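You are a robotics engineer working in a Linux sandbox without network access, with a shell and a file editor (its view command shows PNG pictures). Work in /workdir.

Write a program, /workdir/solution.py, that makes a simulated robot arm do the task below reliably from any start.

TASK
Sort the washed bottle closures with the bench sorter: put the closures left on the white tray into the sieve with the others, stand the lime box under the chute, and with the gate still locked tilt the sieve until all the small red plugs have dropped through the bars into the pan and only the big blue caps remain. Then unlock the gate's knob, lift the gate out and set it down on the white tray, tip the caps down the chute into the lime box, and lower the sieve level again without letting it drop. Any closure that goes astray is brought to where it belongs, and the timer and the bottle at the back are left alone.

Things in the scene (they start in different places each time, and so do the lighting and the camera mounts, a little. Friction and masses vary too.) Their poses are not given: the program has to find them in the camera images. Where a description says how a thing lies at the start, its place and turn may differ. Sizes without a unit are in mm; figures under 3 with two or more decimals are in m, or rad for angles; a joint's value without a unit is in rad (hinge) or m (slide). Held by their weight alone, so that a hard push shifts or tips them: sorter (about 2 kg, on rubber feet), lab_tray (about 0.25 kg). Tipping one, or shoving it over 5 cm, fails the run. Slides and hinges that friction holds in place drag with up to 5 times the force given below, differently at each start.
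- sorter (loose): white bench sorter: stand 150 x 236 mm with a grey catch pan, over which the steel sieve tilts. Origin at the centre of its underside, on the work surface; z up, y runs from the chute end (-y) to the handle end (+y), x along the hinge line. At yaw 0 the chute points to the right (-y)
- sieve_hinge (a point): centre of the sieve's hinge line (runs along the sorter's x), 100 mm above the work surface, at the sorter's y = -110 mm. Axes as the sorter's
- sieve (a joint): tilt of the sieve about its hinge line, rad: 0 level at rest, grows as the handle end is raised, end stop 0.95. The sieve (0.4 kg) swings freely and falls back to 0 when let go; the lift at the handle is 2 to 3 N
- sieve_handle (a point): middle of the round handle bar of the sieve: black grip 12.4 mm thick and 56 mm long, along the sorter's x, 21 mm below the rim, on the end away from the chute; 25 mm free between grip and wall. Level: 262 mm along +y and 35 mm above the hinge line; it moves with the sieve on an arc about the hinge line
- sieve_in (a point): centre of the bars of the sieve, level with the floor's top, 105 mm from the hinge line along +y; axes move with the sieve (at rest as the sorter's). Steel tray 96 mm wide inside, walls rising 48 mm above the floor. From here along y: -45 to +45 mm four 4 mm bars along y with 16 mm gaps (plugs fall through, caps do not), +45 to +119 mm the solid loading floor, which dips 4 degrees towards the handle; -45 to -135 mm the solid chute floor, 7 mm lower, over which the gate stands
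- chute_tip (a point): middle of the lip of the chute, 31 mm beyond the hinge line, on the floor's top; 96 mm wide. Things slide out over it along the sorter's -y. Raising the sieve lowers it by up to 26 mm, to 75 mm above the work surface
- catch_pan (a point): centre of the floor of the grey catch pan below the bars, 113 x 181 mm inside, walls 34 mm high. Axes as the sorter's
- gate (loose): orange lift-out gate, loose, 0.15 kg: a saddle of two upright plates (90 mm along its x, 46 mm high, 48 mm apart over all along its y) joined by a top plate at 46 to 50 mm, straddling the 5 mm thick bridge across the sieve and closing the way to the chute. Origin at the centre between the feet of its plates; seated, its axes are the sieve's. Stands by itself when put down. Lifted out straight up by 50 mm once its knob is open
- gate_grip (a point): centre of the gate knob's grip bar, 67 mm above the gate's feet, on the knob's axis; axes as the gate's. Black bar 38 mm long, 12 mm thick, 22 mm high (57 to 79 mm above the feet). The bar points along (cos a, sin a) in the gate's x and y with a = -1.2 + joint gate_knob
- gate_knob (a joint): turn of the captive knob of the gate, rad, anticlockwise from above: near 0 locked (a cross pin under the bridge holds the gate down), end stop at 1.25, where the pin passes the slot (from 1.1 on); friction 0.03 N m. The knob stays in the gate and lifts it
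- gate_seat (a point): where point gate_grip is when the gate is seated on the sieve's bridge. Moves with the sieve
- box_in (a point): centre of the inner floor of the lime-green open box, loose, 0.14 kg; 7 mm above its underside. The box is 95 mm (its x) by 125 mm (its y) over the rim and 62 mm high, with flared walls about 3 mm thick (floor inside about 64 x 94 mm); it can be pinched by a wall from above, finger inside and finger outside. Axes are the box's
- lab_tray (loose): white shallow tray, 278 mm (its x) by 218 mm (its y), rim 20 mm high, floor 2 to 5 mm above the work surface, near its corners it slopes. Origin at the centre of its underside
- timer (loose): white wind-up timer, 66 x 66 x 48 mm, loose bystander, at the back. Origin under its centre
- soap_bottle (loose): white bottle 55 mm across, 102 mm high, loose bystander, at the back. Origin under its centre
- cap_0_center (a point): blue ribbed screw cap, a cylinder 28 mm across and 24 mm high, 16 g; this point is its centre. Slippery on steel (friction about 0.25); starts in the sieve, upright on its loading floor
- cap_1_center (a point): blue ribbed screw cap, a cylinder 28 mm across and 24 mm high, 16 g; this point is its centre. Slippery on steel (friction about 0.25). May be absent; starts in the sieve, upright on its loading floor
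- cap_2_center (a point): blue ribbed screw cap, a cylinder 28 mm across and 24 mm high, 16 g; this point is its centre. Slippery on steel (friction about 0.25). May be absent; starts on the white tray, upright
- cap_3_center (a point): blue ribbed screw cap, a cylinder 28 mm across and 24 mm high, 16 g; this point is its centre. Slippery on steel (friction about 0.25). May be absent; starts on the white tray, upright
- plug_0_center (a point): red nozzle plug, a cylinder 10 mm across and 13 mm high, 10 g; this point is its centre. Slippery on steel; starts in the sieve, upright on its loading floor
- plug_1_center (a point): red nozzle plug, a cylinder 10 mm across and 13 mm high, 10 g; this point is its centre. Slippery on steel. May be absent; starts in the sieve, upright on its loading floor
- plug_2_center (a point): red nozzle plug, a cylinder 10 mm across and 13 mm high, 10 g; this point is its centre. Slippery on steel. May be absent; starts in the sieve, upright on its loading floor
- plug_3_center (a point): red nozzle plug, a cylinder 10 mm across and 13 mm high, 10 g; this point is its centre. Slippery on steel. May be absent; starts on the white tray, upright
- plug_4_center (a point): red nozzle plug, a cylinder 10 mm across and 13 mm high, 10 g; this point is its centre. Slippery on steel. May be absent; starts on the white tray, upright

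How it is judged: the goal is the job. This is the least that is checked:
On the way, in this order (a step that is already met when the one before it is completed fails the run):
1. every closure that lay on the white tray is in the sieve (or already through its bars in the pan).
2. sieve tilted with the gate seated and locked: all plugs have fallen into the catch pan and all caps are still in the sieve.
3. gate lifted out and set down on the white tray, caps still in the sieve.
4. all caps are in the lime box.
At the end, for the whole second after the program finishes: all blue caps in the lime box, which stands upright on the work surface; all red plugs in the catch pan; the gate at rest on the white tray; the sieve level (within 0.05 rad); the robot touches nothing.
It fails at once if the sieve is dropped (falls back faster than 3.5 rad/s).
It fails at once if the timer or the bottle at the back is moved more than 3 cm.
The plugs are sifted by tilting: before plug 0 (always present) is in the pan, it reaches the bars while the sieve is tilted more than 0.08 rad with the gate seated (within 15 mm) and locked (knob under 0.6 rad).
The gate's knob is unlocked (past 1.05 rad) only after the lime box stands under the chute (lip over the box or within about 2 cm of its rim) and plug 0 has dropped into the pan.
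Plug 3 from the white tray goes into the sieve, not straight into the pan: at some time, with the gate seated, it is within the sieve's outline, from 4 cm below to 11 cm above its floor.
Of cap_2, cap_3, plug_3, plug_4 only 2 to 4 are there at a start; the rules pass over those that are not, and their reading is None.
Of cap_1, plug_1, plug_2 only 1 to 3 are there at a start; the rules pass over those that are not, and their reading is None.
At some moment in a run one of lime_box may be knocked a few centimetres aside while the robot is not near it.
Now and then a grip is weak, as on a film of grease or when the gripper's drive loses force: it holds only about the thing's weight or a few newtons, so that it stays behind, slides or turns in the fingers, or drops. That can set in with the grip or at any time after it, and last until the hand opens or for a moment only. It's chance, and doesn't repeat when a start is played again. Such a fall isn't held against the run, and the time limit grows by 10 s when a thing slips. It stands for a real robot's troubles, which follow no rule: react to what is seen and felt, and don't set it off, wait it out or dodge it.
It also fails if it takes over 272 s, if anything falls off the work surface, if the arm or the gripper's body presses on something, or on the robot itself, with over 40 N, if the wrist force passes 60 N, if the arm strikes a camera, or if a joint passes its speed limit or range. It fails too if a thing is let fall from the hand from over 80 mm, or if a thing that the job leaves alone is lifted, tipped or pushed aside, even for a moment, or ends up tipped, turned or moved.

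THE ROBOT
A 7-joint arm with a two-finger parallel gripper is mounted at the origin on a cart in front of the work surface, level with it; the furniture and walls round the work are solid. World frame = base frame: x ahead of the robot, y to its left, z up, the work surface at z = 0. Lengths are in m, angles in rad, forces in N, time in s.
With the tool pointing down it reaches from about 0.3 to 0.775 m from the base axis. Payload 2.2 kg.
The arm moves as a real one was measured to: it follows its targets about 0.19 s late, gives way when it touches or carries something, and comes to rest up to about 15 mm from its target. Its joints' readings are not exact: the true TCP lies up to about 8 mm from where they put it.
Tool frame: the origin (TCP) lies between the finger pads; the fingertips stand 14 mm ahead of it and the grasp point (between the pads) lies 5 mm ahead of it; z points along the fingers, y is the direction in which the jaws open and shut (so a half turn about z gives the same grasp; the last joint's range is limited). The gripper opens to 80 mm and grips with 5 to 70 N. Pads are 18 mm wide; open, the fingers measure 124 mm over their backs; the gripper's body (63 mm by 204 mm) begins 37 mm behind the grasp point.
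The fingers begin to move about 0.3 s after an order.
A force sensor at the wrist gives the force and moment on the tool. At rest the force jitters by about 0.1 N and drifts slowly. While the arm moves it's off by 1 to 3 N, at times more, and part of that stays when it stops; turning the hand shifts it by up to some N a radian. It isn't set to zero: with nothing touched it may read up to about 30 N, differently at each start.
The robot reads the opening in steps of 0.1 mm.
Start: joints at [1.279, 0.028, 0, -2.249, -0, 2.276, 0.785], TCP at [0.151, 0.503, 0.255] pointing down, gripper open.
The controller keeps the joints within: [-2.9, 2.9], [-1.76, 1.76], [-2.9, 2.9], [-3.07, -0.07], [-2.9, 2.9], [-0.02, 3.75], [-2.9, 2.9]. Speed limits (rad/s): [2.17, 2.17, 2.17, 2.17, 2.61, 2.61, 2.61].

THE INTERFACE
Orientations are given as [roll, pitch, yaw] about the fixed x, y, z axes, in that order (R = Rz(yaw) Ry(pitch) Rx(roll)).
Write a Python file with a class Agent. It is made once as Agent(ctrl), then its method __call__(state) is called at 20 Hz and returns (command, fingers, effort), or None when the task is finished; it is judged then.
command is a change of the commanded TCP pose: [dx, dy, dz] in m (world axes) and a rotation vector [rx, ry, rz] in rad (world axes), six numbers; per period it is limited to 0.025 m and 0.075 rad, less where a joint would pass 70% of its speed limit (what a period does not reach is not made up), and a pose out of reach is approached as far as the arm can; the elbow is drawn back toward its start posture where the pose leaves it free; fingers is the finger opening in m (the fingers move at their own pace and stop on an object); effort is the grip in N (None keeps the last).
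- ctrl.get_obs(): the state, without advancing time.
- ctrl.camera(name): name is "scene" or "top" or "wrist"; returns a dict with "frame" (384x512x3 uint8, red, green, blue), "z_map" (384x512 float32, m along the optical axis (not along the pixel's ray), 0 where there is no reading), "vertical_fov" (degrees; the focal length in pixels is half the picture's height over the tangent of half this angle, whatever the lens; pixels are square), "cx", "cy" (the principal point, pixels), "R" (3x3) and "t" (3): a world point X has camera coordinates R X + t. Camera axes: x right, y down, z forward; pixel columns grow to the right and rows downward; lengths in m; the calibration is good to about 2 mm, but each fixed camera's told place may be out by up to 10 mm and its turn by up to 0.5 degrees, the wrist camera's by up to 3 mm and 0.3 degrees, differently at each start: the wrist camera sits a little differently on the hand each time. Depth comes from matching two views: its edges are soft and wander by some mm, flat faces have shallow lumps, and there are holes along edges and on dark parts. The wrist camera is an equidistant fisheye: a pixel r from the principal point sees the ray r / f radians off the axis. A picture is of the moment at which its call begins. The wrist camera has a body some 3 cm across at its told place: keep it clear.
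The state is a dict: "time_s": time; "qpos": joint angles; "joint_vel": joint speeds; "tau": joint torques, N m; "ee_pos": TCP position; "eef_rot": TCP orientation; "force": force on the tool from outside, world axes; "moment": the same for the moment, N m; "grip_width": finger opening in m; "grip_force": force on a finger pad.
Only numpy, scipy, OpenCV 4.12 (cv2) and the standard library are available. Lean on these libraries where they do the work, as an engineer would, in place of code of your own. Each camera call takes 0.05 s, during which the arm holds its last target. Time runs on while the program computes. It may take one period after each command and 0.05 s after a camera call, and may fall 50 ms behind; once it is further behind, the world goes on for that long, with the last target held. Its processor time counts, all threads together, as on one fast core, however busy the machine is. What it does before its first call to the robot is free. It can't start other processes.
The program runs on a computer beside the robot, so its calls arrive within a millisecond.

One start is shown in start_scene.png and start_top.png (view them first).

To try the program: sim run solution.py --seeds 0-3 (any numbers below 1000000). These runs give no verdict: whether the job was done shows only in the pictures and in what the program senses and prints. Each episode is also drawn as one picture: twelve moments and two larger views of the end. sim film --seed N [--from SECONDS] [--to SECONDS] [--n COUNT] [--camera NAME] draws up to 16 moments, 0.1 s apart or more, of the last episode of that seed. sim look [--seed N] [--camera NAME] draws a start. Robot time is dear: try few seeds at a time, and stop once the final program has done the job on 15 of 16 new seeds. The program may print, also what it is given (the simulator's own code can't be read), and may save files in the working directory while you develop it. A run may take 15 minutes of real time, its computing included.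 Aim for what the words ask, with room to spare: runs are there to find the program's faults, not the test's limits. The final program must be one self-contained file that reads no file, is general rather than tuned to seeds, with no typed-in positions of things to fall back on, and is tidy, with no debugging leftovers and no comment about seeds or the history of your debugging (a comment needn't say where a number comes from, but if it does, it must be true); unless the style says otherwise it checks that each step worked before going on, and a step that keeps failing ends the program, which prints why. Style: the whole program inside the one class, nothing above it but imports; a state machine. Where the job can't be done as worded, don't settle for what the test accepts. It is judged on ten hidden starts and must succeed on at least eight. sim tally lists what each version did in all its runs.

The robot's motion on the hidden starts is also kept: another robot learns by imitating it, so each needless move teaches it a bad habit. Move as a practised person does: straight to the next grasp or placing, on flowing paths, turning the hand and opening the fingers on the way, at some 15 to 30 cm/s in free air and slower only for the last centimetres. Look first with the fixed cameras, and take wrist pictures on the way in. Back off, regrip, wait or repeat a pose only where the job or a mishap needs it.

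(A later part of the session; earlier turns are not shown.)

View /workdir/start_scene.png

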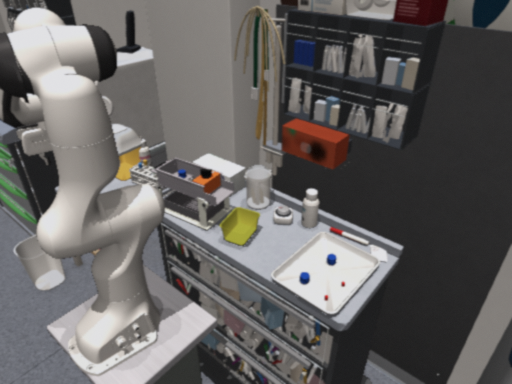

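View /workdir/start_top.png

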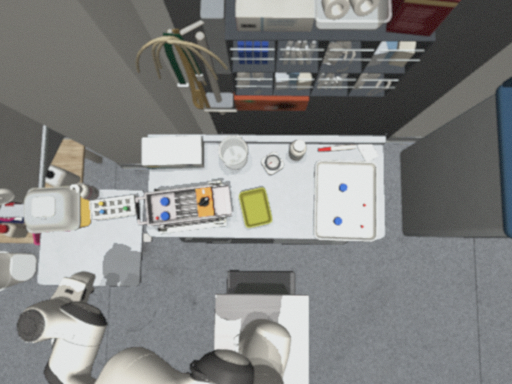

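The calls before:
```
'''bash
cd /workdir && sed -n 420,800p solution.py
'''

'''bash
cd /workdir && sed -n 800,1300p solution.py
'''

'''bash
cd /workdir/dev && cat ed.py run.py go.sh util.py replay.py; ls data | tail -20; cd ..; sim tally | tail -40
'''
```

```text

    # ------------------------------------------------------------------ skills

    def reach(self, goal, opening, locate):
        """Fly to `goal`, correcting it from two wrist pictures on the way in."""
        self.travel(self.backed(goal, 0.06))
        if opening is not None:
            yield from self.until(lambda: self.hand[2] > self.clear_height or not self.route)
            self.opening = opening
        yield from self.until(lambda: not self.route)
        self.go(self.backed(goal, 0.05), self.NEAR)
        first = locate(self.look("wrist"), goal)
        goal = goal if first is None else first
        self.route.clear()
        self.go(self.backed(goal, 0.048), self.BRISK)
        self.go(self.backed(goal, 0.024), 0.06)
        yield from self.until(lambda: not self.route)
        self.tare()
        second = locate(self.look("wrist"), goal)
        if first is None and second is None:
            raise self.Mishap("the wrist camera does not find it")
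        goal = goal if second is None else second
        above = self.backed(goal, 0.021)
        tolerance = 0.02 if np.linalg.norm(above[:3] - self.aim[:3]) < 0.007 else 0.004
        self.go(above, self.NEAR)
        yield from self.until(lambda: self.lined_up(goal, tolerance), timeout=3)
        if not self.lined_up(goal, tolerance):
            raise self.Mishap("the hand does not line up")
        self.go(goal, self.SLOW)
        yield from self.settle(0.0025, limit=7)

    def lined_up(self, goal, tolerance):
        beside = (self.hand[:3] - goal[:3]) @ self.rotation(goal)[:, :2]
        fingers = self.held or abs(self.now["grip_width"] - self.opening) < 0.004
        return fingers and np.hypot(*beside) < tolerance and abs(self.hand[3] - goal[3]) < 10 * tolerance

    def grip(self, name, widths, effort):
        self.opening, self.effort = 0.0, effort
        yield from self.pause(0.3)
        self.correcting = False
        readings = deque(maxlen=3)
        for _ in range(30):
            yield from self.tick()
            readings.append(self.now["grip_width"])
            if len(readings) == 3 and np.ptp(readings) < 0.0003:
                break
        self.stop()
        if not widths[0] < readings[-1] < widths[1]:
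            raise self.Mishap(f"the fingers missed the {name}")
        self.held = SimpleNamespace(name=name, width=readings[-1], height=self.aim[2])

    def release(self, opening):
        self.held, self.opening, self.correcting = None, opening, False
        yield from self.until(lambda: self.now["grip_width"] > opening - 0.003, timeout=1.2)
        self.stop()
        self.withdraw(0.045)

    def withdraw(self, distance):
        self.go(self.backed(self.route_end(), distance), self.NEAR * 1.3)

    def set_down(self, pose, overtravel):
        """Lower the load to `pose`, or up to `overtravel` further, until it bears on something."""
        self.go(pose + [0, 0, 0.008, 0, 0, 0], self.NEAR)
        self.go(pose - [0, 0, overtravel, 0, 0, 0], 0.03)
        yield from self.until(lambda: self.hand[2] < pose[2] + 0.04, timeout=1.5)
        self.tare()

        def bears():
            return self.force[2] > (3 if self.hand[2] < pose[2] + 0.008 else 7)
        yield from self.until(lambda: bears() or self.arrived(0.0015), timeout=4)
        self.stop()

    def tilt_angle(self, pose):
        now, level = (self.to_local(self.sorter, p[:3]) - self.HINGE for p in (pose, self.level_pose))
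        return np.arctan2(now[2], now[1]) - np.arctan2(level[2], level[1])

    def tilt(self, angle, rate):
        """Queue the handle's arc up or down to `angle`; the hand turns with the sieve."""
        hinge = self.to_world(self.sorter, self.HINGE)
        axis = np.array([np.cos(self.sorter[3]), np.sin(self.sorter[3]), 0])
        arm = self.level_pose[:3] - hinge
        start = self.tilt_angle(self.route_end())
        for a in np.linspace(start, angle, 2 + int(abs(angle - start) / 0.04))[1:]:
            place = hinge + Rotation.from_rotvec(a * axis).apply(arm)
            self.go(self.pose(place, self.level_pose[3], self.level_pose[4:] + a * axis[:2]),
                    rate * np.linalg.norm(arm))

    def tilt_until_clear(self, kind, angle):
        """Tilt, and shake more steeply if need be, until no `kind` is seen in the sieve."""
        angle, self.just_tilted = min(angle, 0.8), True
        self.tilt(0.2, 0.5)
        self.tilt(angle, 0.2)
        for _ in range(3):
            while self.route:
                yield from self.pause(0.15)
                if kind == "cap" and self.box_moved():
                    print("The box has moved from under the chute.")
                    return
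            yield from self.pause(0.7)
            tilt = self.tilt_angle(self.hand)
            if not any(self.count_in_sieve(self.look(name), kind, tilt) for name in ("wrist", "scene")):
                return
            angle = min(angle + 0.14, 0.85)
            for _ in range(2):
                self.tilt(angle, 0.7)
                self.tilt(angle - 0.18, 0.7)
            self.tilt(angle, 0.7)

    # ---------------------------------------------------------------- planning

    def hand_outline(self, opening, load=()):
        """Tool-frame points on the lower faces of fingers, body, camera and load."""
        fingers = [(x, side * (opening / 2 + out), z) for x in (-0.009, 0, 0.009) for side in (-1, 1)
                   for out, z in ((0, self.TIP), (0.007, self.TIP), (0.014, self.TIP),
                                  (0.018, -0.005), (0.023, -0.016))]
        body = [(x, y, -0.032) for x in np.linspace(-0.032, 0.032, 5)
                for y in np.linspace(-0.102, 0.102, 17)]
        shoulders = [(x, y, -0.095) for x in (-0.032, 0.032) for y in np.linspace(-0.09, 0.09, 7)]
        camera = self.ring(0.019, -0.06) + [0.084, -0.0055, 0]
        return np.vstack([fingers, body, shoulders, camera, self.ring(0.045, -0.11),
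                          np.reshape(load, (-1, 3))])

    @staticmethod
    def ring(radius, z):
        angles = np.linspace(0, 2 * np.pi, 10, endpoint=False)
        return np.c_[radius * np.cos(angles), radius * np.sin(angles), np.full(10, z)]

    def relief(self, box=True, sieve=True, without=None):
        """Height map of the bench with everything that is known to stand on it."""
        heights = self.bench.copy()
        if box:
            self.stamp(heights, self.box, self.BOX)
        self.stamp(heights, self.sorter, self.STAND)
        if sieve:
            self.stamp(heights, self.sorter, self.SIEVE)
            if self.gate_place == "seat":
                self.stamp(heights, self.sorter, self.SEATED_GATE)
                knob = self.pose_from(self.sorter, self.pose(self.KNOB, self.KNOB_LOCKED + self.knob_turn))
                self.stamp(heights, knob, self.KNOB_BAR)
        closures = [(c.kind, c.at, c.support - self.sorter[2]) for c in self.strays if c is not without]
        closures += [(kind, self.to_world(self.sorter, np.r_[at, 0]), 0.107) for kind, at in self.loaded]
        for name, at, support in closures:
            kind = self.CLOSURES[name]
            cv2.circle(heights, self.cells(at)[::-1].tolist(), round(kind.radius / self.CELL),
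                       float(support + kind.height), -1)
        if self.gate_place != "seat" and not (self.held and self.held.name == "gate"):
            np.maximum.at(heights, tuple(self.cells(self.gate_points).T), self.gate_points[:, 2])
        return heights + np.float32(self.sorter[2])

    def stamp(self, heights, frame, blocks):
        for x0, x1, y0, y1, _, top in blocks[np.argsort(blocks[:, 5])]:
            corners = self.to_world(frame, [(x0, y0, 0), (x1, y0, 0), (x1, y1, 0), (x0, y1, 0)])
            cv2.fillConvexPoly(heights, self.cells(corners)[:, ::-1].astype(np.int32), float(top))

    def cells(self, points):
        index = np.rint((np.asarray(points)[..., :2] - self.MAP_ORIGIN) / self.CELL).astype(int)
        return np.clip(index, 0, np.array(self.MAP_SHAPE) - 1)

    def widen(self, heights, margin):
        size = 2 * round(margin / self.CELL) + 1
        return cv2.dilate(heights, cv2.getStructuringElement(cv2.MORPH_ELLIPSE, (size, size)))

    def headroom(self, points, *reliefs):
        """Least height of each set of points over each relief."""
        index = self.cells(points)
        index = index[..., 0] * self.MAP_SHAPE[1] + index[..., 1]
        return [(points[..., 2] - heights.ravel()[index]).min(-1) for heights in reliefs]

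    def sweep(self, poses, outline):
        return outline @ self.rotation(poses).transpose(0, 2, 1) + poses[:, None, :3]

    def choose(self, poses, costs, points, heights, what):
        """The cheapest pose that the wrist can take and whose `points` have room round them."""
        costs = np.where(self.yaw_allowed(poses), costs, np.inf)
        margins, prices = (0.01, 0.006, 0.004, 0.002), np.array([0, 0.5, 1.5, 4])
        rooms = self.headroom(points, *(self.widen(heights, m) for m in margins))
        totals = np.where(np.array(rooms) > 0, costs + prices[:, None], np.inf).min(0)
        if not np.isfinite(totals).any():
            raise self.Mishap(f"no room for the hand to {what}")
        return poses[totals.argmin()]

    def yaw_allowed(self, poses):
        turn = poses[..., 3] - np.arctan2(poses[..., 1], poses[..., 0])
        return (turn > self.YAW_RANGE[0]) & (turn < self.YAW_RANGE[1])

    def travel(self, goal):
        """Queue the shortest path to `goal` that keeps hand and load above the relief."""
        start = self.route_end()
        load = ()
        if self.held and self.held.name == "gate":
            load = np.vstack([self.ring(radius, self.gate_hang) for radius in (0.025, 0.05)])
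        elif self.held:
            load = self.ring(0.01, self.TIP + self.CLOSURES[self.held.name].tips)
        share = np.linspace(0, 1, 25)
        poses = start + share[:, None] * (goal - start)
        points = self.sweep(poses, self.hand_outline(0.04, load))
        room, = self.headroom(points, self.widen(self.relief(), 0.016))
        heights = poses[:, 2] + np.maximum(0.02 - room, 0)
        if self.held:
            heights[0] = max(heights[0], self.held.height + 0.025)
        corners = [0]
        while corners[-1] < len(share) - 1:
            i = corners[-1]
            slopes = (heights[i + 1:] - heights[i]) / (share[i + 1:] - share[i])
            corners.append(len(share) - 1 - int(np.argmax(slopes[::-1].round(6))))
        poses[:, 2] = heights
        self.clear_height = heights[0] - 0.02
        for i in corners:
            self.go(poses[i], self.FAST if i else self.BRISK)
        self.go(goal, self.BRISK)

    def closure_grasp(self, closure, yaw, tilt):
        tips = closure.support + self.CLOSURES[closure.kind].tips + 0.005 * np.hypot(*tilt)
        return self.pose([*closure.at[:2], tips + 0.004], yaw, tilt, depth=self.TIP - 0.004)

    def plan_closure_grasp(self, closure, next_yaw):
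        heights = self.relief(without=closure)
        floor = heights[tuple(self.cells(closure.at))]
        closure.support = floor if floor < closure.at[2] + 0.008 else self.sorter[2]
        poses, costs = [], []
        for yaw in next_yaw + np.radians(np.arange(-270, 271, 15)):
            for lean in (0, -0.35, 0.35, -0.7):
                poses.append(self.closure_grasp(closure, yaw, lean * np.array([-np.sin(yaw), np.cos(yaw)])))
                costs.append(0.3 * abs(yaw - self.aim[3]) + 0.35 * abs(yaw - next_yaw)
                             + 0.1 * abs(yaw) + 10 * abs(lean))
        poses = np.array(poses)
        points = self.sweep(poses, self.hand_outline(self.CLOSURES[closure.kind].opening))
        return self.choose(poses, costs, points, heights, f"pick up a {closure.kind}")

    def plan_release(self, name):
        """Where to let go: plugs on the loading floor, caps in line with a gap between two bars.

        Once the gate is out and the box in place, a cap goes straight into the box.
        """
        radius = self.CLOSURES[name].radius
        frame = self.sorter
        # A spot is the TCP's x, y, z, the height down to which the closure needs room, and a cost.
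        if name == "plug":
            spots = [(x, y, z, floor, 15 * (0.21 - y) + 60 * (z - 0.136) + 500 * (floor - 0.111))
                     for x in np.arange(-0.03, 0.031, 0.0075) for y in (0.175, 0.19, 0.2, 0.208)
                     for z, floor in ((0.136, 0.111), (0.15, 0.111), (0.15, 0.122))]
        elif self.gate_place == "seat" or not (self.poured or self.box_catches(self.box)):
            caps = np.array([at[0] for other, at in self.loaded if other == "cap"])
            spots = [(x, y, z, 0.111, 3 * (abs(caps - x) < 0.014).sum() + 8 * (x == 0)
                      + 3 * (0.18 - y) + 100 * (z - 0.136))
                     for x in (-0.018, 0, 0.018) for y in (0.095, 0.11, 0.125, 0.133, 0.14, 0.17, 0.18)
                     for z in (0.136, 0.149, 0.165)]
        else:
            frame = self.box
            spots = [(x, y, 0.075, 0.05, 20 * np.hypot(x, y))
                     for x in (-0.015, 0, 0.015) for y in (-0.03, 0, 0.03)]
        turns = np.radians(np.add.outer((-90, 0, 90), (-45, -28, -23, 0, 18, 24)).ravel())
        spots, yaws = np.repeat(spots, len(turns), axis=0), frame[3] + np.tile(turns, len(spots))
        poses = np.c_[self.to_world(frame, spots[:, :3]), yaws, np.zeros((len(yaws), 2))]
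        costs = spots[:, 4] + 0.3 * abs(yaws - self.aim[3]) + 0.4 * abs(yaws + 0.3)
        load = np.vstack([self.ring(radius, 0), self.ring(radius / 2, 0)])
        points = self.sweep(poses, self.hand_outline(2 * radius + 0.006, load))
        points[:, -len(load):, 2] = frame[2] + spots[:, 3:4]
        return self.choose(poses, costs, points, self.relief(), f"put a {name} in")

    def box_path(self, start, via, goal):
        """Frames of the box, carried just above the bench and turned as it goes."""
        share = np.linspace(0, 1, 13)[:, None]
        frames = start + share * (goal - start)
        frames[:, :2] += 4 * share * (1 - share) * via
        frames[:, 2] += 0.02
        return frames

    def box_moves(self):
        """The ways to pinch a wall and stand the box under the chute, each with its cost.

        The hand ends beside the chute with its camera pointing away from it. The box
        stands across the chute, or along it if that spares much turning. The dearest
        moves only draw a hemmed-in box out to where it can be gripped afresh.
        """
        moves = []
        for quarter, side in product(range(-5, 6), (-1, 1)):
            across = quarter % 2 == 0
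            yaw = quarter * np.pi / 2
            ahead, left = np.array([np.cos(yaw), np.sin(yaw)]), np.array([-np.sin(yaw), np.cos(yaw)])
            wall = self.BOX_WALL[int(across)] + self.BOX_FLARE * 0.05
            for along in (0.018, -0.018) if across else (0.003, 0.028, -0.028):
                hold = self.pose([*(side * wall * left + along * ahead), 0.05], yaw,
                                 -side * self.BOX_FLARE * ahead, depth=0.004)
                if not self.yaw_allowed(self.pose_from(self.box, hold)):
                    continue
                if along > 0:
                    goal = np.r_[self.box_spot(across)[:2], self.box[2], self.sorter[3] - np.pi / 2 - yaw]
                    cost = (abs(goal[3] - self.box[3]) + (0 if across else 0.9 + 15 * along)
                            + 0.1 * self.pose_from(goal, hold)[0])
                    moves.append(SimpleNamespace(hold=hold, goal=goal, cost=cost))
                for x in (0, -0.03):
                    goal = np.r_[self.to_world(self.sorter, [x, -0.135, 0])[:2], self.box[2:]]
                    if np.linalg.norm(goal - self.box) > 0.035:
                        moves.append(SimpleNamespace(hold=hold, goal=goal, cost=7 + abs(along) + abs(x)))
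        return moves

    def plan_box_move(self):
        """The cheapest of the box's moves that has a free path for both box and hand."""
        shell = np.array([(x * half[0], y * half[1], z) for z in (0, 0.025, self.BOX_HEIGHT)
                          for half in [self.BOX_WALL + 0.002 + self.BOX_FLARE * z]
                          for x, y in product(np.linspace(-1, 1, 9), repeat=2)
                          if max(abs(x), abs(y)) == 1 and abs(x * y) < 1])
        bends = [(self.spin(self.sorter[3]) @ [x, y, 0])[:2] for x, y in (
            (0, 0), (0, -0.02), (-0.02, -0.02), (0.02, -0.02), (-0.02, 0), (0, -0.04),
            (-0.04, -0.02), (-0.04, -0.05), (-0.06, -0.03))]
        upper, lower = self.relief(box=False), self.relief(box=False, sieve=False)
        outline = self.hand_outline(0.03)
        prices = {0.012: 0, 0.008: 0.5, 0.004: 3, 0.002: 9}
        reliefs = {m: (self.widen(upper, m), self.widen(lower, m)) for m in prices}
        for move, margin in sorted(product(self.box_moves(), prices), key=lambda c: c[0].cost + prices[c[1]]):
            for_hand, for_box = reliefs[margin]
            hand = self.sweep(move.hold[None], outline)[0]
            if not self.passes([self.box, move.goal], hand, for_hand):
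                continue
            for move.via in bends:
                frames = self.box_path(self.box, move.via, move.goal)
                if (self.passes(frames[3:], shell, for_box) and self.passes(frames[1:3], shell, lower)
                        and self.passes(frames, hand, for_hand)):
                    return move
        raise self.Mishap("no free way for the box to the chute")

    def passes(self, frames, points, heights):
        return self.headroom(np.vstack([self.to_world(f, points) for f in frames]), heights)[0] > 0

    def box_spot(self, across):
        """Where the box's centre belongs: with its near rim 15 mm under the lip of the chute."""
        return self.to_world(self.sorter, [0, -0.016 - self.BOX_RIM[int(not across)], 0])

    def box_catches(self, box, slack=0.0):
        turn = box[3] - self.sorter[3]
        miss = box[:2] - self.box_spot(across=abs(np.sin(turn)) > 0.7)[:2]
        return np.linalg.norm(miss) < 0.012 + slack and abs(np.sin(2 * turn)) < 0.45

    def plan_gate_spot(self):
        spots = [(x, y) for x in (0, -0.05, 0.05) for y in (0, -0.03, 0.03)]
        floor = self.sorter[2] + 0.004
        poses = np.array([np.r_[self.to_world(self.tray, [x, y, 0])[:2], floor + self.gate_hang, yaw, 0, 0]
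                          for x, y in spots for yaw in (self.aim[3], 0)])
        costs = [10 * np.hypot(*(p[:2] - self.tray[:2])) + abs(p[3] - self.aim[3]) for p in poses]
        load = np.vstack([self.ring(radius, self.gate_hang - 0.004) for radius in (0.025, 0.05)])
        points = self.sweep(poses, self.hand_outline(0.03, load))
        return self.choose(poses, costs, points, self.relief(), "put the gate down")

    def gate_grasp(self, points, near_yaw):
        """Grasp across the narrow way of the gate's highest part, and that part's width."""
        top = np.percentile(points[:, 2], 98)
        slab = points[points[:, 2] > top - 0.012][:, :2]
        slab = slab[::1 + len(slab) // 500]
        yaws = near_yaw + np.radians(np.arange(-90, 90, 2))
        low, high = np.percentile(slab @ [-np.sin(yaws), np.cos(yaws)], (3, 97), axis=0)
        best = np.argmin(high - low)
        yaw = yaws[best]
        ahead, left = np.array([np.cos(yaw), np.sin(yaw)]), np.array([-np.sin(yaw), np.cos(yaw)])
        centre = left * (low + high)[best] / 2 + ahead * np.percentile(slab @ ahead, (3, 97)).mean()
        pose = self.pose([*centre, top - 0.006], yaw)
        if not self.yaw_allowed(pose):
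            pose[3] -= np.pi * np.sign(yaw)
        return pose, (high - low)[best]

    # -------------------------------------------------------------- perception

    def look(self, name):
        """One picture as world points with colour masks."""
        shot = self.ctrl.camera(name)
        depth, rotation = shot["z_map"], np.asarray(shot["R"])
        focal = depth.shape[0] / 2 / np.tan(np.radians(shot["vertical_fov"]) / 2)
        if name not in self.lenses:
            rows, columns = np.indices(depth.shape)
            x, y = (columns - shot["cx"]) / focal, (rows - shot["cy"]) / focal
            if name == "wrist":
                angle = np.hypot(x, y) + 1e-9
                x, y = x * np.tan(angle) / angle, y * np.tan(angle) / angle
            self.lenses[name] = np.dstack([x, y, np.ones_like(x)]).astype(np.float32)
        shift = self.camera_shift[name]
        if name == "wrist":
            shift = self.rotation(self.hand) @ shift
        eye = shift - rotation.T @ shot["t"]
        lens = self.lenses[name]
        xyz = cv2.transform(lens * depth[..., None], np.c_[rotation.T, eye])
        hue, saturation, value = cv2.split(cv2.cvtColor(shot["frame"], cv2.COLOR_RGB2HSV))
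```

```text
        hue, saturation, value = cv2.split(cv2.cvtColor(shot["frame"], cv2.COLOR_RGB2HSV))
        vivid = (saturation > (110 if name == "wrist" else 60)) & (value > 35)
        orange = vivid & (hue >= 7) & (hue <= 19) & (saturation > 110)
        red = vivid & ((hue <= 4) | (hue >= 172))
        return SimpleNamespace(
            name=name, eye=eye, xyz=xyz, valid=depth > 0, focal=focal, lens=lens, rotation=rotation,
            orange=orange, lime=vivid & (hue >= 25) & (hue <= 40) & (saturation > 90),
            cap=vivid & (hue >= 102) & (hue <= 122) & (saturation > 130),
            plug=red & ~cv2.dilate(orange.astype(np.uint8), np.ones((3, 3))).astype(bool))

    def cloud(self, view, mask=True, step=1):
        """Points of a picture that lie over the bench and are not the hand's own."""
        points = view.xyz[::step, ::step][(view.valid & mask)[::step, ::step]].astype(float)
        offset = (points[:, :2] - self.MAP_ORIGIN) / self.CELL
        keep = (offset > 0).all(1) & (offset < self.MAP_SHAPE).all(1) & (points[:, 2] > -0.02)
        tool = self.to_tool(points)
        keep &= (tool[:, 2] > self.TIP + 0.003) | (abs(tool[:, 0]) > np.where(tool[:, 2] < -0.025, 0.04, 0.014))
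        return points[keep]

    @staticmethod
    def thin(points, count):
        return points[np.linspace(0, len(points) - 1, min(count, len(points))).astype(int)]

    @staticmethod
    def mode(values, width):
        """Middle of the densest stretch of `values`."""
        values = np.sort(values)
        ends = np.searchsorted(values, values + width)
        first = np.argmax(ends - np.arange(len(values)))
        return values[first:ends[first]].mean()

    def calibrate_wrist(self):
        """The faces of the finger pads show how the camera sits on the hand."""
        view = self.look("wrist")
        x, y, z = self.to_tool(view.xyz[view.valid]).T
        gap = abs(y) - self.now["grip_width"] / 2
        pad = (abs(x) < 0.014) & (gap > -0.006) & (gap < 0.01) & (z > -0.009) & (z < 0.011)
        faces = [x[pad & (x > 0.004)], y[pad & (y > 0) & (x < 0.004) & (z > 0)],
                 y[pad & (y < 0) & (x < 0.004) & (z > 0)], z[pad & (z < 0) & (x < 0.005)]]
        if min(map(len, faces)) > 30:
            side, left, right, back = (self.mode(face, 0.0015) for face in faces)
            error = [side - self.PAD_SIDE, (left + right) / 2, back - self.PAD_BACK]
            self.camera_shift["wrist"] = -np.clip(error, -0.004, 0.004)

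    def shift_camera(self, view, shift):
        self.camera_shift[view.name] = self.camera_shift[view.name] + shift
        view.eye, view.xyz = view.eye + shift, view.xyz + shift.astype(np.float32)

    def level(self, view):
        """Bring the work surface in a fixed camera's picture to z = 0."""
        heights = self.cloud(view, step=2)[:, 2]
        self.shift_camera(view, np.array([0, 0, -self.mode(heights[heights < 0.025], 0.005)]))
        return view

    def fit(self, points, distance, start, softness, stiffness, loss):
        """The frame near `start` that brings `points` onto a model's surface."""
        def residuals(frame):
            return np.r_[distance(self.to_local(frame, points)), (frame - start) * stiffness]
        result = least_squares(residuals, start, loss=loss, f_scale=softness, max_nfev=12,
                               x_scale=[1, 1, 1, 10], ftol=1e-3)
        return result.x, np.minimum(abs(result.fun), 0.01).mean()

    def sieve_faces(self, frame, eye):
        """Low and high corners of those faces of the sieve that look towards `eye`."""
        eye = self.to_local(frame, eye)
        blocks = np.vstack([self.SIEVE[:-1], self.SEATED_GATE]) if self.gate_place == "seat" else self.SIEVE
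        faces = []
        for block, axis in product(blocks.reshape(-1, 3, 2), range(3)):
            face = block.copy()
            face[axis] = np.clip(eye[axis], *block[axis])
            if face[axis, 0] != eye[axis] and np.sort(np.ptp(face, axis=1))[1:].prod() > 180e-6:
                faces.append(face)
        return np.array(faces)

    @staticmethod
    def face_distance(points, faces):
        gaps = (points[:, k:k + 1] - np.clip(points[:, k:k + 1], *faces[:, k].T) for k in range(3))
        return np.sqrt(sum(gap ** 2 for gap in gaps).min(1))

    def find_sorter(self, view):
        """Start from the orange gate and try the sieve on either side of it."""
        gate = self.cloud(view, view.orange)
        gate = gate[abs(gate[:, 2] - self.SEATED_GATE[0, 5]) < 0.02]
        if len(gate) < 30:
            raise self.Mishap("the sorter's gate is not in sight")
        gate = gate[np.linalg.norm(gate - np.median(gate, 0), axis=1) < 0.07]
        centre, size, angle = cv2.minAreaRect(gate[:, :2].astype(np.float32))
        yaw = (np.radians(angle + 90 * (size[0] < size[1])) + np.pi / 2) % np.pi - np.pi / 2
        points = self.cloud(view)
        points = points[(np.linalg.norm(points[:, :2] - centre, axis=1) < 0.24) & (points[:, 2] > 0.09)]
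        points = self.thin(points, 400)
        frames = [np.r_[self.to_world([*centre, 0, a], -self.KNOB)[:2], 0, a]
                  for a in yaw + np.r_[-0.2:0.21:0.04, np.pi + np.r_[-0.2:0.21:0.04]]]
        misfits = [self.face_distance(self.to_local(f, points), self.sieve_faces(f, view.eye)) for f in frames]
        return frames[np.minimum(misfits, 0.012).sum(1).argmin()]

    def fit_sorter(self, view, around=None, softness=0.0015):
        """Refine the sorter's frame, over all of it or for work near the point `around`."""
        points = self.cloud(view, ~(view.cap | view.plug | view.lime), 3 if view.name == "wrist" else 1)
        local = self.to_local(self.sorter, points)
        keep = (abs(local[:, 0]) < 0.055 + 3 * softness) & (abs(local[:, 2] - 0.13) < 0.03 + 2 * softness)
        keep &= abs(local[:, 1] - 0.12) < 0.17 if around is None else abs(local[:, 1] - around[1]) < 0.1
        if keep.sum() < 150:
            return self.sorter
        faces = self.sieve_faces(self.sorter, view.eye)
        stiffness = [0.1, 0.1, 0.1, 0.003 if around is None else 1.0]
        return self.fit(self.thin(points[keep], 450), lambda p: self.face_distance(p, faces),
                        self.sorter, softness, stiffness, "cauchy")[0]

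    def box_distance(self, points):
        corner = 0.01
        over = abs(points[:, :2]) - (self.BOX_WALL + self.BOX_FLARE * points[:, 2:] - corner)
        wall = np.linalg.norm(np.maximum(over, 0), axis=1) + np.minimum(over.max(1), 0) - corner
        to_wall = np.hypot(wall, np.maximum(points[:, 2] - self.BOX_HEIGHT, 0))
        return np.minimum(to_wall, np.hypot(points[:, 2] - 0.004, np.maximum(wall, 0)))

    def fit_box(self, views):
        points = np.empty((0, 3))
        for view in views:
            close = view.name == "wrist"
            seen = self.cloud(view, view.lime, 3 if close else 1)
            if not close or len(seen) > 700:
                points = np.vstack([points, self.thin(seen[seen[:, 2] < 0.11], 400 if close else 200)])
        if len(points) < 60:
            if self.box is None:
                raise self.Mishap("the lime box is not in sight")
            return self.box
        middle = np.median(points, 0)
        points = points[np.linalg.norm(points - middle, axis=1) < 0.13]
        settings = (0.002, [0.1, 0.1, 2, 0.005], "soft_l1")
        fits = [] if self.box is None else [self.fit(points, self.box_distance, self.box, *settings)]
        if not fits or fits[0][1] > 0.0035:
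            first = 0 if self.box is None else self.box[3]
            fits += [self.fit(points, self.box_distance, np.r_[middle[:2], self.sorter[2], first + turn], *settings)
                     for turn in (-np.pi / 3, 0, np.pi / 3)]
        return min(fits, key=lambda f: f[1])[0]

    def box_moved(self):
        return not self.box_catches(self.fit_box([self.look("scene")]), slack=0.006)

    def bar_is_deep(self, view):
        """Whether the handle bar, where it sticks out beside the pads, lies well between them."""
        x, y, z = self.to_tool(view.xyz[view.valid]).T
        top = z[(x > 0.012) & (x < 0.034) & (abs(y) < 0.003) & (abs(z) < 0.025)]
        return len(top) > 30 and np.median(top) < 0.003

    def map_bench(self, view):
        """Find the tray and keep a height map of all that stays put."""
        points = self.cloud(view) - [0, 0, self.sorter[2]]
        heights = np.zeros(self.MAP_SHAPE, np.float32)
        np.maximum.at(heights, tuple(self.cells(points).T), points[:, 2])
        heights = cv2.morphologyEx(heights, cv2.MORPH_CLOSE, np.ones((3, 3)))
        self.tray = self.find_tray(heights)
        heights = np.where(heights > 0.012, heights + 0.004, 0).astype(np.float32)
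        for frame, blocks in ((self.sorter, self.STAND), (self.sorter, self.SIEVE),
                              (self.box, self.BOX), (self.tray, self.TRAY)):
            self.stamp(heights, frame, blocks * [1, 1, 1, 1, 0, 0] + 0.01 * np.array([-1, 1, -1, 1, 0, 0]))
        heights = cv2.morphologyEx(heights, cv2.MORPH_OPEN, np.ones((4, 4)), anchor=(2, 2))
        self.stamp(heights, self.tray, self.TRAY)
        heights[[0, -1]] = heights[:, [0, -1]] = 0
        self.bench = heights

    def find_tray(self, heights):
        """Match the tray's rim to the low ridges of the height map."""
        coarse = cv2.resize(heights, None, fx=0.5, fy=0.5, interpolation=cv2.INTER_AREA)
        ridges = np.minimum(coarse, 0.03) - cv2.blur(np.minimum(coarse, 0.03), (7, 7))
        ridges = np.where(coarse < 0.025, np.clip(ridges, -0.002, 0.005), -0.002).astype(np.float32)
        best = (-np.inf,)
        for yaw in np.radians(np.arange(-90, 90, 3)):
            corners = self.to_world([0, 0, 0, yaw], [(x * 0.135, y * 0.105, 0) for x, y in
                                                     ((-1, -1), (1, -1), (1, 1), (-1, 1))])
            rim = np.zeros((91, 91), np.float32)
            cv2.polylines(rim, [np.rint(45 + corners[:, 1::-1] / (2 * self.CELL)).astype(np.int32)], True, 1, 2)
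            _, score, _, cell = cv2.minMaxLoc(cv2.matchTemplate(ridges, rim / rim.sum(), cv2.TM_CCORR))
            best = max(best, (score, cell[1], cell[0], yaw))
        centre = self.MAP_ORIGIN + (np.array(best[1:3]) + 45.25) * 2 * self.CELL
        return np.r_[centre, self.sorter[2], best[3]]

    def find_closures(self, view):
        """Red and blue blobs of a closure's size, with their centres and what they rest on."""
        found = []
        for name, kind in self.CLOSURES.items():
            count, labels, stats, _ = cv2.connectedComponentsWithStats(getattr(view, name).astype(np.uint8))
            for label in range(1, count):
                left, top, width, height, area = stats[label]
                if area < (20 if view.name == "wrist" else 2):
                    continue
                window = np.s_[max(top - 8, 0):top + height + 8, max(left - 8, 0):left + width + 8]
                blob, valid, xyz = labels[window] == label, view.valid[window], view.xyz[window]
                points = xyz[blob & valid]
                if len(points) < 0.3 * area:
                    continue
                middle = np.median(points, 0)
                size = area * (np.linalg.norm(middle - view.eye) / view.focal) ** 2
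                if not (kind.area[0] < size < kind.area[1] and -0.01 < middle[2] < 0.4):
                    continue
                level = middle[2]
                if view.name == "wrist":
                    level = min(np.percentile(points[:, 2], 90) - kind.height / 2, level)
                level = max(level, 0.006)
                around = xyz[valid & ~cv2.dilate(blob.astype(np.uint8), np.ones((7, 7))).astype(bool)][:, 2]
                around = around[abs(around - level + kind.height / 2) < 0.007]
                support = np.median(around) if len(around) > 20 else level - kind.height / 2
                rays = view.lens[window][blob]
                groups = np.zeros(len(rays), int)
                if name == "cap" and size > 1250e-6:
                    groups = cv2.kmeans(rays, max(2, round(size / 800e-6)), None,
                                        (cv2.TERM_CRITERIA_MAX_ITER, 10, 0), 2, cv2.KMEANS_PP_CENTERS)[1].ravel()
                for group in np.unique(groups):
                    ray = rays[groups == group].mean(0) @ view.rotation
                    at = view.eye + ray * (level - view.eye[2]) / ray[2]
                    found.append(SimpleNamespace(kind=name, at=at, support=support))
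        return found

    def note_fixtures(self, views):
        """Mark the places whose colours are to be ignored: all tall things that stay put,
        and whatever red, blue or orange starts outside the tray and the sorter."""
        points = np.vstack([self.cloud(view, view.cap | view.plug | view.orange) for view in views])
        on_sorter = (abs(self.to_local(self.sorter, points)[:, :2] - [0, 0.11]) < [0.08, 0.15]).all(1)
        marks = np.zeros(self.MAP_SHAPE, np.float32)
        marks[tuple(self.cells(points[~self.on_tray(points) & ~on_sorter]).T)] = 1
        self.fixtures = (self.widen(marks, 0.012) > 0) | (self.widen(self.bench, 0.004) > 0.035)

    def find_strays(self, views):
        """Closures that are neither in the sorter nor where they finally belong."""
        strays = []
        for view in views:
            known = np.reshape([s.at[:2] for s in strays], (-1, 2))
            for closure in self.find_closures(view):
                at = closure.at
                local = self.to_local(self.sorter, at)
                on_sorter = abs(local[0]) < 0.05 and -0.035 < local[1] < 0.08 and 0.09 < local[2] < 0.2
                in_box = (abs(self.to_local(self.box, at)[:2]) < self.BOX_RIM + 0.005).all() and at[2] < 0.09
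                on_bench = (local[2] < 0.04 and 0.3 < np.hypot(*at[:2]) < 0.78
                            and not self.fixtures[tuple(self.cells(at))])
                home = self.in_sorter(at) or in_box and closure.kind == "cap" and self.gate_place != "seat"
                new = (np.linalg.norm(known - at[:2], axis=1) > 0.022).all()
                if (on_bench or on_sorter or in_box) and new and not home:
                    strays.append(closure)
        return strays

    def in_sorter(self, point):
        x, y, z = self.to_local(self.sorter, point[:3])
        front = 0.015 if z < 0.09 else 0.06 if self.gate_place == "seat" else -0.035
        return abs(x) < 0.062 and front < y < 0.235

    def on_tray(self, points, margin=0.0):
        return (abs(self.to_local(self.tray, points)[..., :2]) < self.TRAY[0, [1, 3]] - margin).all(-1)

    def in_sieve(self, point, tilt):
        x, y, z = Rotation.from_rotvec([-tilt, 0, 0]).apply(self.to_local(self.sorter, point) - self.HINGE)
        return abs(x) < 0.055 and -0.03 < y < 0.235 and -0.012 < z < 0.06

    def count_in_sieve(self, view, kind, tilt):
        return sum(c.kind == kind and self.in_sieve(c.at, tilt) for c in self.find_closures(view))

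    def note_load(self, view):
        self.loaded = [(c.kind, self.to_local(self.sorter, c.at)[:2])
                       for c in self.find_closures(view) if self.in_sieve(c.at, 0)]

    def gate_cloud(self, view, near):
        """Points of the gate within reach of `near`: its orange body and the black knob on it."""
        body = self.cloud(view, view.orange)
        body = body[np.linalg.norm(body - near, axis=1) < 0.11]
        if len(body) < 20:
            return body
        middle = np.percentile(body, (5, 95), axis=0).mean(0)
        rest = self.cloud(view, ~view.orange & ~view.lime)
        above = rest[:, 2] - np.percentile(body[:, 2], 90)
        knob = (np.linalg.norm(rest[:, :2] - middle[:2], axis=1) < 0.032) & (above > 0.008) & (above < 0.035)
        return np.vstack([body, rest[knob]])

    def locate_gate(self, views):
        """Whether the gate is on its seat, on the tray or astray."""
        for view in views:
            body = self.cloud(view, view.orange, 2 if view.name == "wrist" else 1)
            body = body[(body[:, 2] < 0.24) & ~self.fixtures[tuple(self.cells(body).T)]]
            if len(body) < (400 if view.name == "wrist" else 40):
                continue
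            middle = np.median(body, 0)
            local = self.to_local(self.sorter, middle)
            seated = abs(local[0]) < 0.05 and abs(local[1] - self.KNOB[1]) < 0.032 and local[2] > 0.1
            self.gate_place = "seat" if seated else "tray" if self.on_tray(middle, 0.05) else "astray"
            if not seated:
                self.gate_points = self.gate_cloud(view, middle)
            return

    # ------------------------------------------------------------------ motion

    def sense(self, state):
        first = self.now is None
        self.elapsed = self.PERIOD if first else state["time_s"] - self.now["time_s"]
        self.now = state
        turn = Rotation.from_euler("xyz", state["eef_rot"])
        up = -turn.apply([0, 0, 1])
        tilt = np.array([-up[1], up[0]]) / np.sinc(np.arccos(min(up[2], 1)) / np.pi)
        ahead = (Rotation.from_rotvec([*-tilt, 0]) * turn).apply([1, 0, 0])
        yaw, last = np.arctan2(ahead[1], ahead[0]), 0 if first else self.hand[3]
        self.hand = np.r_[state["ee_pos"], last + (yaw - last + np.pi) % (2 * np.pi) - np.pi, tilt]
        self.forces.append(np.array(state["force"]))
        if first:
            self.sent, self.bias = self.hand.copy(), np.zeros(6)
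            self.stop()
            self.tare()
            self.force_drift = self.forces[0]
        reading = np.mean(list(self.forces)[-2:], 0)
        self.force_drift = self.force_drift + 0.04 * (reading - self.force_drift)
        self.force = reading - self.force_zero
        self.jolt = np.linalg.norm(reading - self.force_drift)

    def tare(self):
        self.force_zero = np.mean(self.forces, 0)

    def servo(self):
        """Move the aim along the route, smooth it, and correct the arm's lasting error."""
        for _ in range(int(np.clip(round(self.elapsed / self.PERIOD), 1, 2))):
            error = self.ARM_LAG @ self.plans - self.hand
            self.advance(self.PERIOD)
            self.aims.appendleft(self.aim)
            self.plans.appendleft(self.SMOOTHING @ self.aims)
        if self.correcting:
            usual = np.array([0.005, 0.005, 0.005, 0.025, 0.017, 0.017])
            self.bias = np.clip(self.bias + 0.13 * np.clip(error, -usual, usual), -4 * usual, 4 * usual)
            self.push = 0.35 * np.clip(error, -3 * usual, 3 * usual)
        step = self.plans[0] + self.bias + self.push - self.sent
        step /= max(1, self.duration(step, 0.33, 1.4) / self.PERIOD)
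        turn = self.rotation(self.sent + step) @ self.rotation(self.sent).T
        self.sent = self.sent + step
        return np.r_[step[:3], Rotation.from_matrix(turn).as_rotvec()]

    def duration(self, move, speed, turn_rate):
        """Time for a move. The last joint also has to undo the swing of the arm about its base."""
        x, y = self.aim[:2]
        swing = (x * move[1] - y * move[0]) / (x * x + y * y)
        turn = max(np.linalg.norm(move[3:]), abs(move[3] - swing) / 1.08)
        return max(np.linalg.norm(move[:3]) / speed, turn / turn_rate)

    def advance(self, time):
        while self.route and time > 0:
            goal, speed = self.route[0]
            gap = goal - self.aim
            needed = self.duration(gap, speed, self.TURN_RATE)
            self.aim = self.route.popleft()[0] if needed <= time else self.aim + gap * time / needed
            time -= needed

    def go(self, pose, speed):
        self.route.append((np.array(pose, float), speed))

    def route_end(self):
        return self.route[-1][0] if self.route else self.aim

    def nudge(self, shift):
        for pose in [self.aim] + [pose for pose, _ in self.route]:
            pose[:3] += shift

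    def stop(self):
        """Drop the route and stay where the hand now is."""
        self.route.clear()
        self.sent = self.sent - self.bias
        self.aim, self.bias, self.push, self.correcting = self.hand.copy(), np.zeros(6), np.zeros(6), True
        self.aims = deque([self.hand.copy()] * len(self.SMOOTHING), len(self.SMOOTHING))
        self.plans = deque([self.hand.copy()] * len(self.ARM_LAG), len(self.ARM_LAG))

    def tick(self):
        """Let one period pass, watching the wrist force and the grip."""
        yield
        if self.jolt > self.BUMP_FORCE:
            self.force_drift = self.forces[-1]
            self.stop()
            raise self.Mishap("the hand met something")
        if self.held and self.now["grip_width"] < 0.4 * self.held.width:
            name, self.held = self.held.name, None
            raise self.Mishap(f"the {name} slipped out of the fingers")

    def until(self, condition, timeout=15.0):
        end = self.now["time_s"] + timeout
        while not condition() and self.now["time_s"] < end - 1e-6:
            yield from self.tick()

    def pause(self, time):
        yield from self.until(lambda: False, time)

    def arrived(self, tolerance):
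        return not self.route and np.linalg.norm(self.hand[:3] - self.aim[:3]) < tolerance

    def settle(self, tolerance, limit=np.inf):
        """Wait for the hand to reach the route's end; it must not press harder than `limit`."""
        def blocked():
            return self.force[2] > limit
        yield from self.until(lambda: not self.route or blocked())
        yield from self.until(lambda: self.arrived(tolerance) or blocked(), timeout=1.2)
        if blocked():
            short = np.linalg.norm(self.hand[:3] - self.route_end()[:3])
            self.stop()
            if short > 0.006:
                raise self.Mishap("the fingers landed on something")

    # ---------------------------------------------------------------- geometry

    @staticmethod
    def rotation(pose):
        """Rotation matrix of the tool, for one pose or many."""
        zero = np.zeros_like(pose[..., 3])
        tilt = Rotation.from_rotvec(np.stack([pose[..., 4], pose[..., 5], zero], -1))
        return (tilt * Rotation.from_euler("xz", np.stack([zero + np.pi, pose[..., 3]], -1))).as_matrix()

    def pose(self, point, yaw, tilt=(0, 0), depth=0.0):
        """The pose that has `point` at `depth` ahead of the TCP."""
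        pose = np.r_[point, yaw, tilt].astype(float)
        return self.backed(pose, depth) if depth else pose

    def backed(self, pose, distance):
        return np.r_[pose[:3] - distance * self.rotation(pose)[:, 2], pose[3:]]

    @staticmethod
    def spin(yaw):
        return np.array([[np.cos(yaw), -np.sin(yaw), 0], [np.sin(yaw), np.cos(yaw), 0], [0, 0, 1]])

    def to_world(self, frame, points):
        return np.asarray(points) @ self.spin(frame[3]).T + frame[:3]

    def to_local(self, frame, points):
        return (np.asarray(points) - frame[:3]) @ self.spin(frame[3])

    def to_tool(self, points):
        return (points - self.hand[:3]) @ self.rotation(self.hand)

    def pose_from(self, frame, local):
        return np.r_[self.to_world(frame, local[:3]), local[3] + frame[3], self.spin(frame[3])[:2, :2] @ local[4:]]

    def pose_in(self, frame, pose):
        return np.r_[self.to_local(frame, pose[:3]), pose[3] - frame[3], pose[4:] @ self.spin(frame[3])[:2, :2]]
```

```text
def edit(*pairs,path='/workdir/solution.py'):
    s=open(path).read()
    for a,b in pairs:
        if isinstance(a,tuple):
            assert s.count(a[0])==1,(s.count(a[0]),a); i=s.index(a[0]); j=s.index(a[1],i+1); s=s[:i]+b+s[j:]
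        else:
            assert s.count(a)==1,(s.count(a),a); s=s.replace(a,b)
    open(path,'w').write(s)
import pickle, os, time, numpy as np
_ns={}
exec(compile(open('/workdir/solution.py').read(),'solution.py','exec'),_ns)
Base=_ns['Agent']
class Tap:
    def __init__(s,c,a): s.c=c;s.a=a
    def get_obs(s): return s.c.get_obs()
    def camera(s,n):
        d=s.c.camera(n); a=s.a
        a.n+=1; a.fp=open(f'/workdir/data/{a.id}/{a.n:04d}.pkl','wb')
        pickle.dump(('pic',n,a.now,a.st_name,dict(d,z_map=d['z_map']),{k:getattr(a,k,None) for k in('sorter','box','gate_place','camera_shift','hand')}),a.fp); a.fp.close(); return d
class Agent(Base):
    def __init__(s,ctrl):
        super().__init__(Tap(ctrl,s)); s.st_name=''
        s.id='%d_%d'%(time.time()%100000,os.getpid()); s.f=open(f'/workdir/data/log_{s.id}.pkl','wb'); s.n=0; os.mkdir(f'/workdir/data/{s.id}')
        print('LOG',s.id); s.seq=[]
        for n in 'survey decide pick_closure place_closure grip_box place_box grip_handle sift pour lower_sieve inspect_sieve grip_gate unlock lift_gate set_gate_down finish recover give_up'.split():
            setattr(s,n,s.wrap(n,getattr(s,n)))
    def wrap(s,n,f):
        def g():
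            s.st_name=n
            if n!='decide': s.seq.append('%s@%.1f'%(n,s.now['time_s']))
            return f()
        return g
    def __call__(s,st):
        t=time.process_time()
        try: r=super().__call__(st)
        except Exception:
            import traceback; print(traceback.format_exc()); r=None
        pl=s.ARM_LAG[1:]@np.array(s.plans)[:-1]*0+s.ARM_LAG[:-1]@np.array(s.plans)[1:]/s.ARM_LAG[:-1].sum()
        pickle.dump(dict(st=st,name=s.st_name,hand=s.hand,plan=pl,aim=s.aim.copy(),sent=s.sent,bias=s.bias,F=s.force,open=s.opening,cpu=time.process_time()-t,sorter=getattr(s,'sorter',None),box=s.box),s.f); s.f.flush()
        if r is None: print(' '.join(s.seq))
        return r
#!/bin/bash
cd /workdir; sim run ${2:-dev/run.py} --seeds $1 | grep -v "drawn\|printed:" | sed 's/peaks (forces.*limit)://' | tee dev/last.txt
cd dev; python3 ends.py $(grep LOG last.txt | awk '{print $2}')
import numpy as np, pickle, cv2
def load(p): return pickle.load(open(p,'rb'))
def rays(c,fish):
    f=192/np.tan(np.radians(c['vertical_fov'])/2)
    u,v=np.meshgrid(np.arange(512),np.arange(384))
    x=(u-c['cx'])/f;y=(v-c['cy'])/f
    if fish:
        r=np.hypot(x,y)+1e-9; s=np.tan(r)/r; x=x*s;y=y*s
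    return np.stack([x,y,np.ones_like(x)],-1)
def cloud(c,fish):
    P=rays(c,fish)*c['z_map'][...,None]
    return (P-c['t'])@c['R']
def save(n,im): cv2.imwrite('/workdir/pics/'+n+'.png',im[...,::-1] if im.ndim==3 else im)
def hm(Z,lo=-0.01,hi=0.2,valid=None):
    im=cv2.applyColorMap(np.clip((Z-lo)/(hi-lo)*255,0,255).astype(np.uint8),cv2.COLORMAP_TURBO)[...,::-1].copy()
    if valid is not None: im[~valid]=0
    return im
def proj(c,X,fish):
    f=192/np.tan(np.radians(c['vertical_fov'])/2)
    p=X@c['R'].T+c['t']
    if fish:
        r=np.hypot(p[...,0],p[...,1])+1e-12; th=np.arctan2(r,p[...,2]); s=f*th/r
    else: s=f/p[...,2]
    return np.stack([p[...,0]*s+c['cx'],p[...,1]*s+c['cy']],-1)
def ortho(c,fish,z,x0,x1,y0,y1,res=0.001,grid=0.05,img=None):
    xs=np.arange(x1,x0,-res);ys=np.arange(y1,y0,-res)
    Y,X=np.meshgrid(ys,xs)
    uv=proj(c,np.stack([X,Y,X*0+z],-1),fish).astype(np.float32)
    im=cv2.remap(c['frame'] if img is None else img,uv[...,0],uv[...,1],cv2.INTER_CUBIC)
    if grid:
        for x in np.arange(np.ceil(x0/grid)*grid,x1,grid):
            r=int((x1-x)/res); im[r,::4]=(255,0,255); cv2.putText(im,'%.2f'%x,(0,r),0,0.4,(255,0,255))
        for y in np.arange(np.ceil(y0/grid)*grid,y1,grid):
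            r=min(int((y1-y)/res),im.shape[1]-1); im[::4,r]=(255,0,255); cv2.putText(im,'%.2f'%y,(r,10),0,0.4,(255,0,255))
    return im
def plot(name,t,rows,W=1600,h=220):
    ims=[]
    for lab,Y in rows:
        Y=np.asarray(Y,float).reshape(len(t),-1); im=np.full((h,W,3),255,np.uint8)
        lo,hi=np.nanmin(Y),np.nanmax(Y); hi+=1e-9
        X=((t-t[0])/(t[-1]-t[0])*(W-1))
        step=max(1,int((t[-1]-t[0])/30))
        for s in np.arange(np.ceil(t[0]),t[-1],step):
            x=int((s-t[0])/(t[-1]-t[0])*(W-1)); im[:,x]=225; cv2.putText(im,'%d'%s,(x,h-3),0,.4,(0,0,0))
        if lo<0<hi: im[int(h-10-(0-lo)/(hi-lo)*(h-20))]=160
        for k in range(Y.shape[1]):
            cv2.polylines(im,[np.c_[X,h-10-(Y[:,k]-lo)/(hi-lo)*(h-20)].astype(np.int32)],False,[(220,0,0),(0,160,0),(0,0,220),(0,0,0),(200,0,200),(0,180,180),(200,150,0)][k%7],1,cv2.LINE_AA)
        cv2.putText(im,'%s [%.3g, %.3g]'%(lab,lo,hi),(5,15),0,.5,(0,0,0)); im[-1]=0; ims.append(im)
    save(name,np.vstack(ims))
def scat(A,B,col,a0,a1,b0,b1,s=4000,grid=0.01):
    W,H=int((a1-a0)*s),int((b1-b0)*s); im=np.full((H,W,3),255,np.uint8)
    for a in np.arange(np.ceil(a0/grid)*grid,a1,grid):
        x=min(W-1,int((a-a0)*s)); im[:,x]=(200,230,230); cv2.putText(im,'%d'%round(a*1e3),(x,10),0,.35,(0,0,200))
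    for b in np.arange(np.ceil(b0/grid)*grid,b1,grid):
        y=min(H-1,int((b1-b)*s)); im[y]=(200,230,230); cv2.putText(im,'%d'%round(b*1e3),(0,y),0,.35,(0,0,200))
    x=((A-a0)*s).astype(int);y=((b1-B)*s).astype(int);m=(x>=0)&(x<W-1)&(y>=0)&(y<H-1)
    for dx in(0,1):
      for dy in (0,1): im[y[m]+dy,x[m]+dx]=col[m]
    return im
def loadall(p):
    out=[];f=open(p,'rb')
    while 1:
        try: out.append(pickle.load(f))
        except Exception: return out
def plog(i,t0=0,t1=999):
    L=[l for l in loadall(f'/workdir/data/log_{i}.pkl') if t0<=l['st']['time_s']<=t1]
    t=np.array([l['st']['time_s'] for l in L]);g=lambda k:np.array([l[k] for l in L]);H=g('hand')
    v=np.linalg.norm(np.gradient(H[:,:3],t,axis=0),axis=1)
    plot('p',t,[('pos',H[:,:3]),('rot',H[:,3:]),('speed',v),('err mm',(H-g('plan'))[:,:3]*1e3),('rot err',(H-g('plan'))[:,3:]),('F',g('F')),('w',[(l['st']['grip_width'],l['open'],l['st']['grip_force']/1e3) for l in L]),('cpu',g('cpu'))],W=1800,h=190)
def pics(i):
    import glob
    return [load(f) for f in sorted(glob.glob(f'/workdir/data/{i}/*.pkl'))]
def sheet(i,t0=0,t1=999,cam='wrist',sc=1,n=16,crop=None):
    L=[l for l in pics(i) if t0<=l[2]['time_s']<=t1 and l[1] in cam]
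    if len(L)>n: L=[L[k] for k in np.linspace(0,len(L)-1,n).astype(int)]
    ims=[]
    for l in L:
        im=l[4]['frame']
        if l[1]=='top': im=im[90:290,125:392]
        if l[1]=='scene': im=im[120:330,120:400]
        im=cv2.resize(im,(int(512*sc),int(384*sc)),interpolation=cv2.INTER_CUBIC);cv2.putText(im,'%.1f %s'%(l[2]['time_s'],l[3]),(3,14),0,.5,(255,0,255));ims.append(im)
    while len(ims)%4: ims.append(ims[0]*0)
    save('w',np.vstack([np.hstack(ims[k:k+4]) for k in range(0,len(ims),4)]))
import sys; sys.path.insert(0,'/workdir')
from util import *
from solution import Agent
np.set_printoptions(precision=3,suppress=True,linewidth=220)
class C:
    def camera(s,n): return s.d
def views(i,pred):
    for p in pics(i):
        if not pred(p) or p[5]['sorter'] is None: continue
        c=C();c.d=p[4];a=Agent(c);a.sense(p[2])
        for k,v in p[5].items(): setattr(a,k,v)
        yield p,a,a.look(p[1])
version 1, dev/cap.py: 8 runs, on seeds 0-7; peak wrist force 0 N, highest fall 0 mm, largest shift of a thing to be left alone 0 mm
version 2, dev/ex1.py: 1 runs, on seeds 0; peak wrist force 2 N, highest fall 0 mm, largest shift of a thing to be left alone 0 mm
version 3, dev/run.py: 1 runs, on seeds 0; peak wrist force 3 N, highest fall 19 mm, largest shift of a thing to be left alone 0 mm
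version 4, dev/run.py: 1 runs, on seeds 0; peak wrist force 10 N, highest fall 129 mm, largest shift of a thing to be left alone 0 mm
version 5, dev/run.py: 2 runs, on seeds 0-1; peak wrist force 10 N, highest fall 134 mm, largest shift of a thing to be left alone 0 mm
version 6, dev/only_sift.py: 1 runs, on seeds 0; peak wrist force 6 N, highest fall 124 mm, largest shift of a thing to be left alone 0 mm
version 7, dev/only_load.py: 1 runs, on seeds 0; peak wrist force 3 N, highest fall 15 mm, largest shift of a thing to be left alone 0 mm
version 8, dev/run.py: 17 runs, on seeds 2-13; peak wrist force 17 N, highest fall 147 mm, largest shift of a thing to be left alone 0 mm
The program as it stands hasn't run.
ls: cannot access 'data': No such file or directory
```

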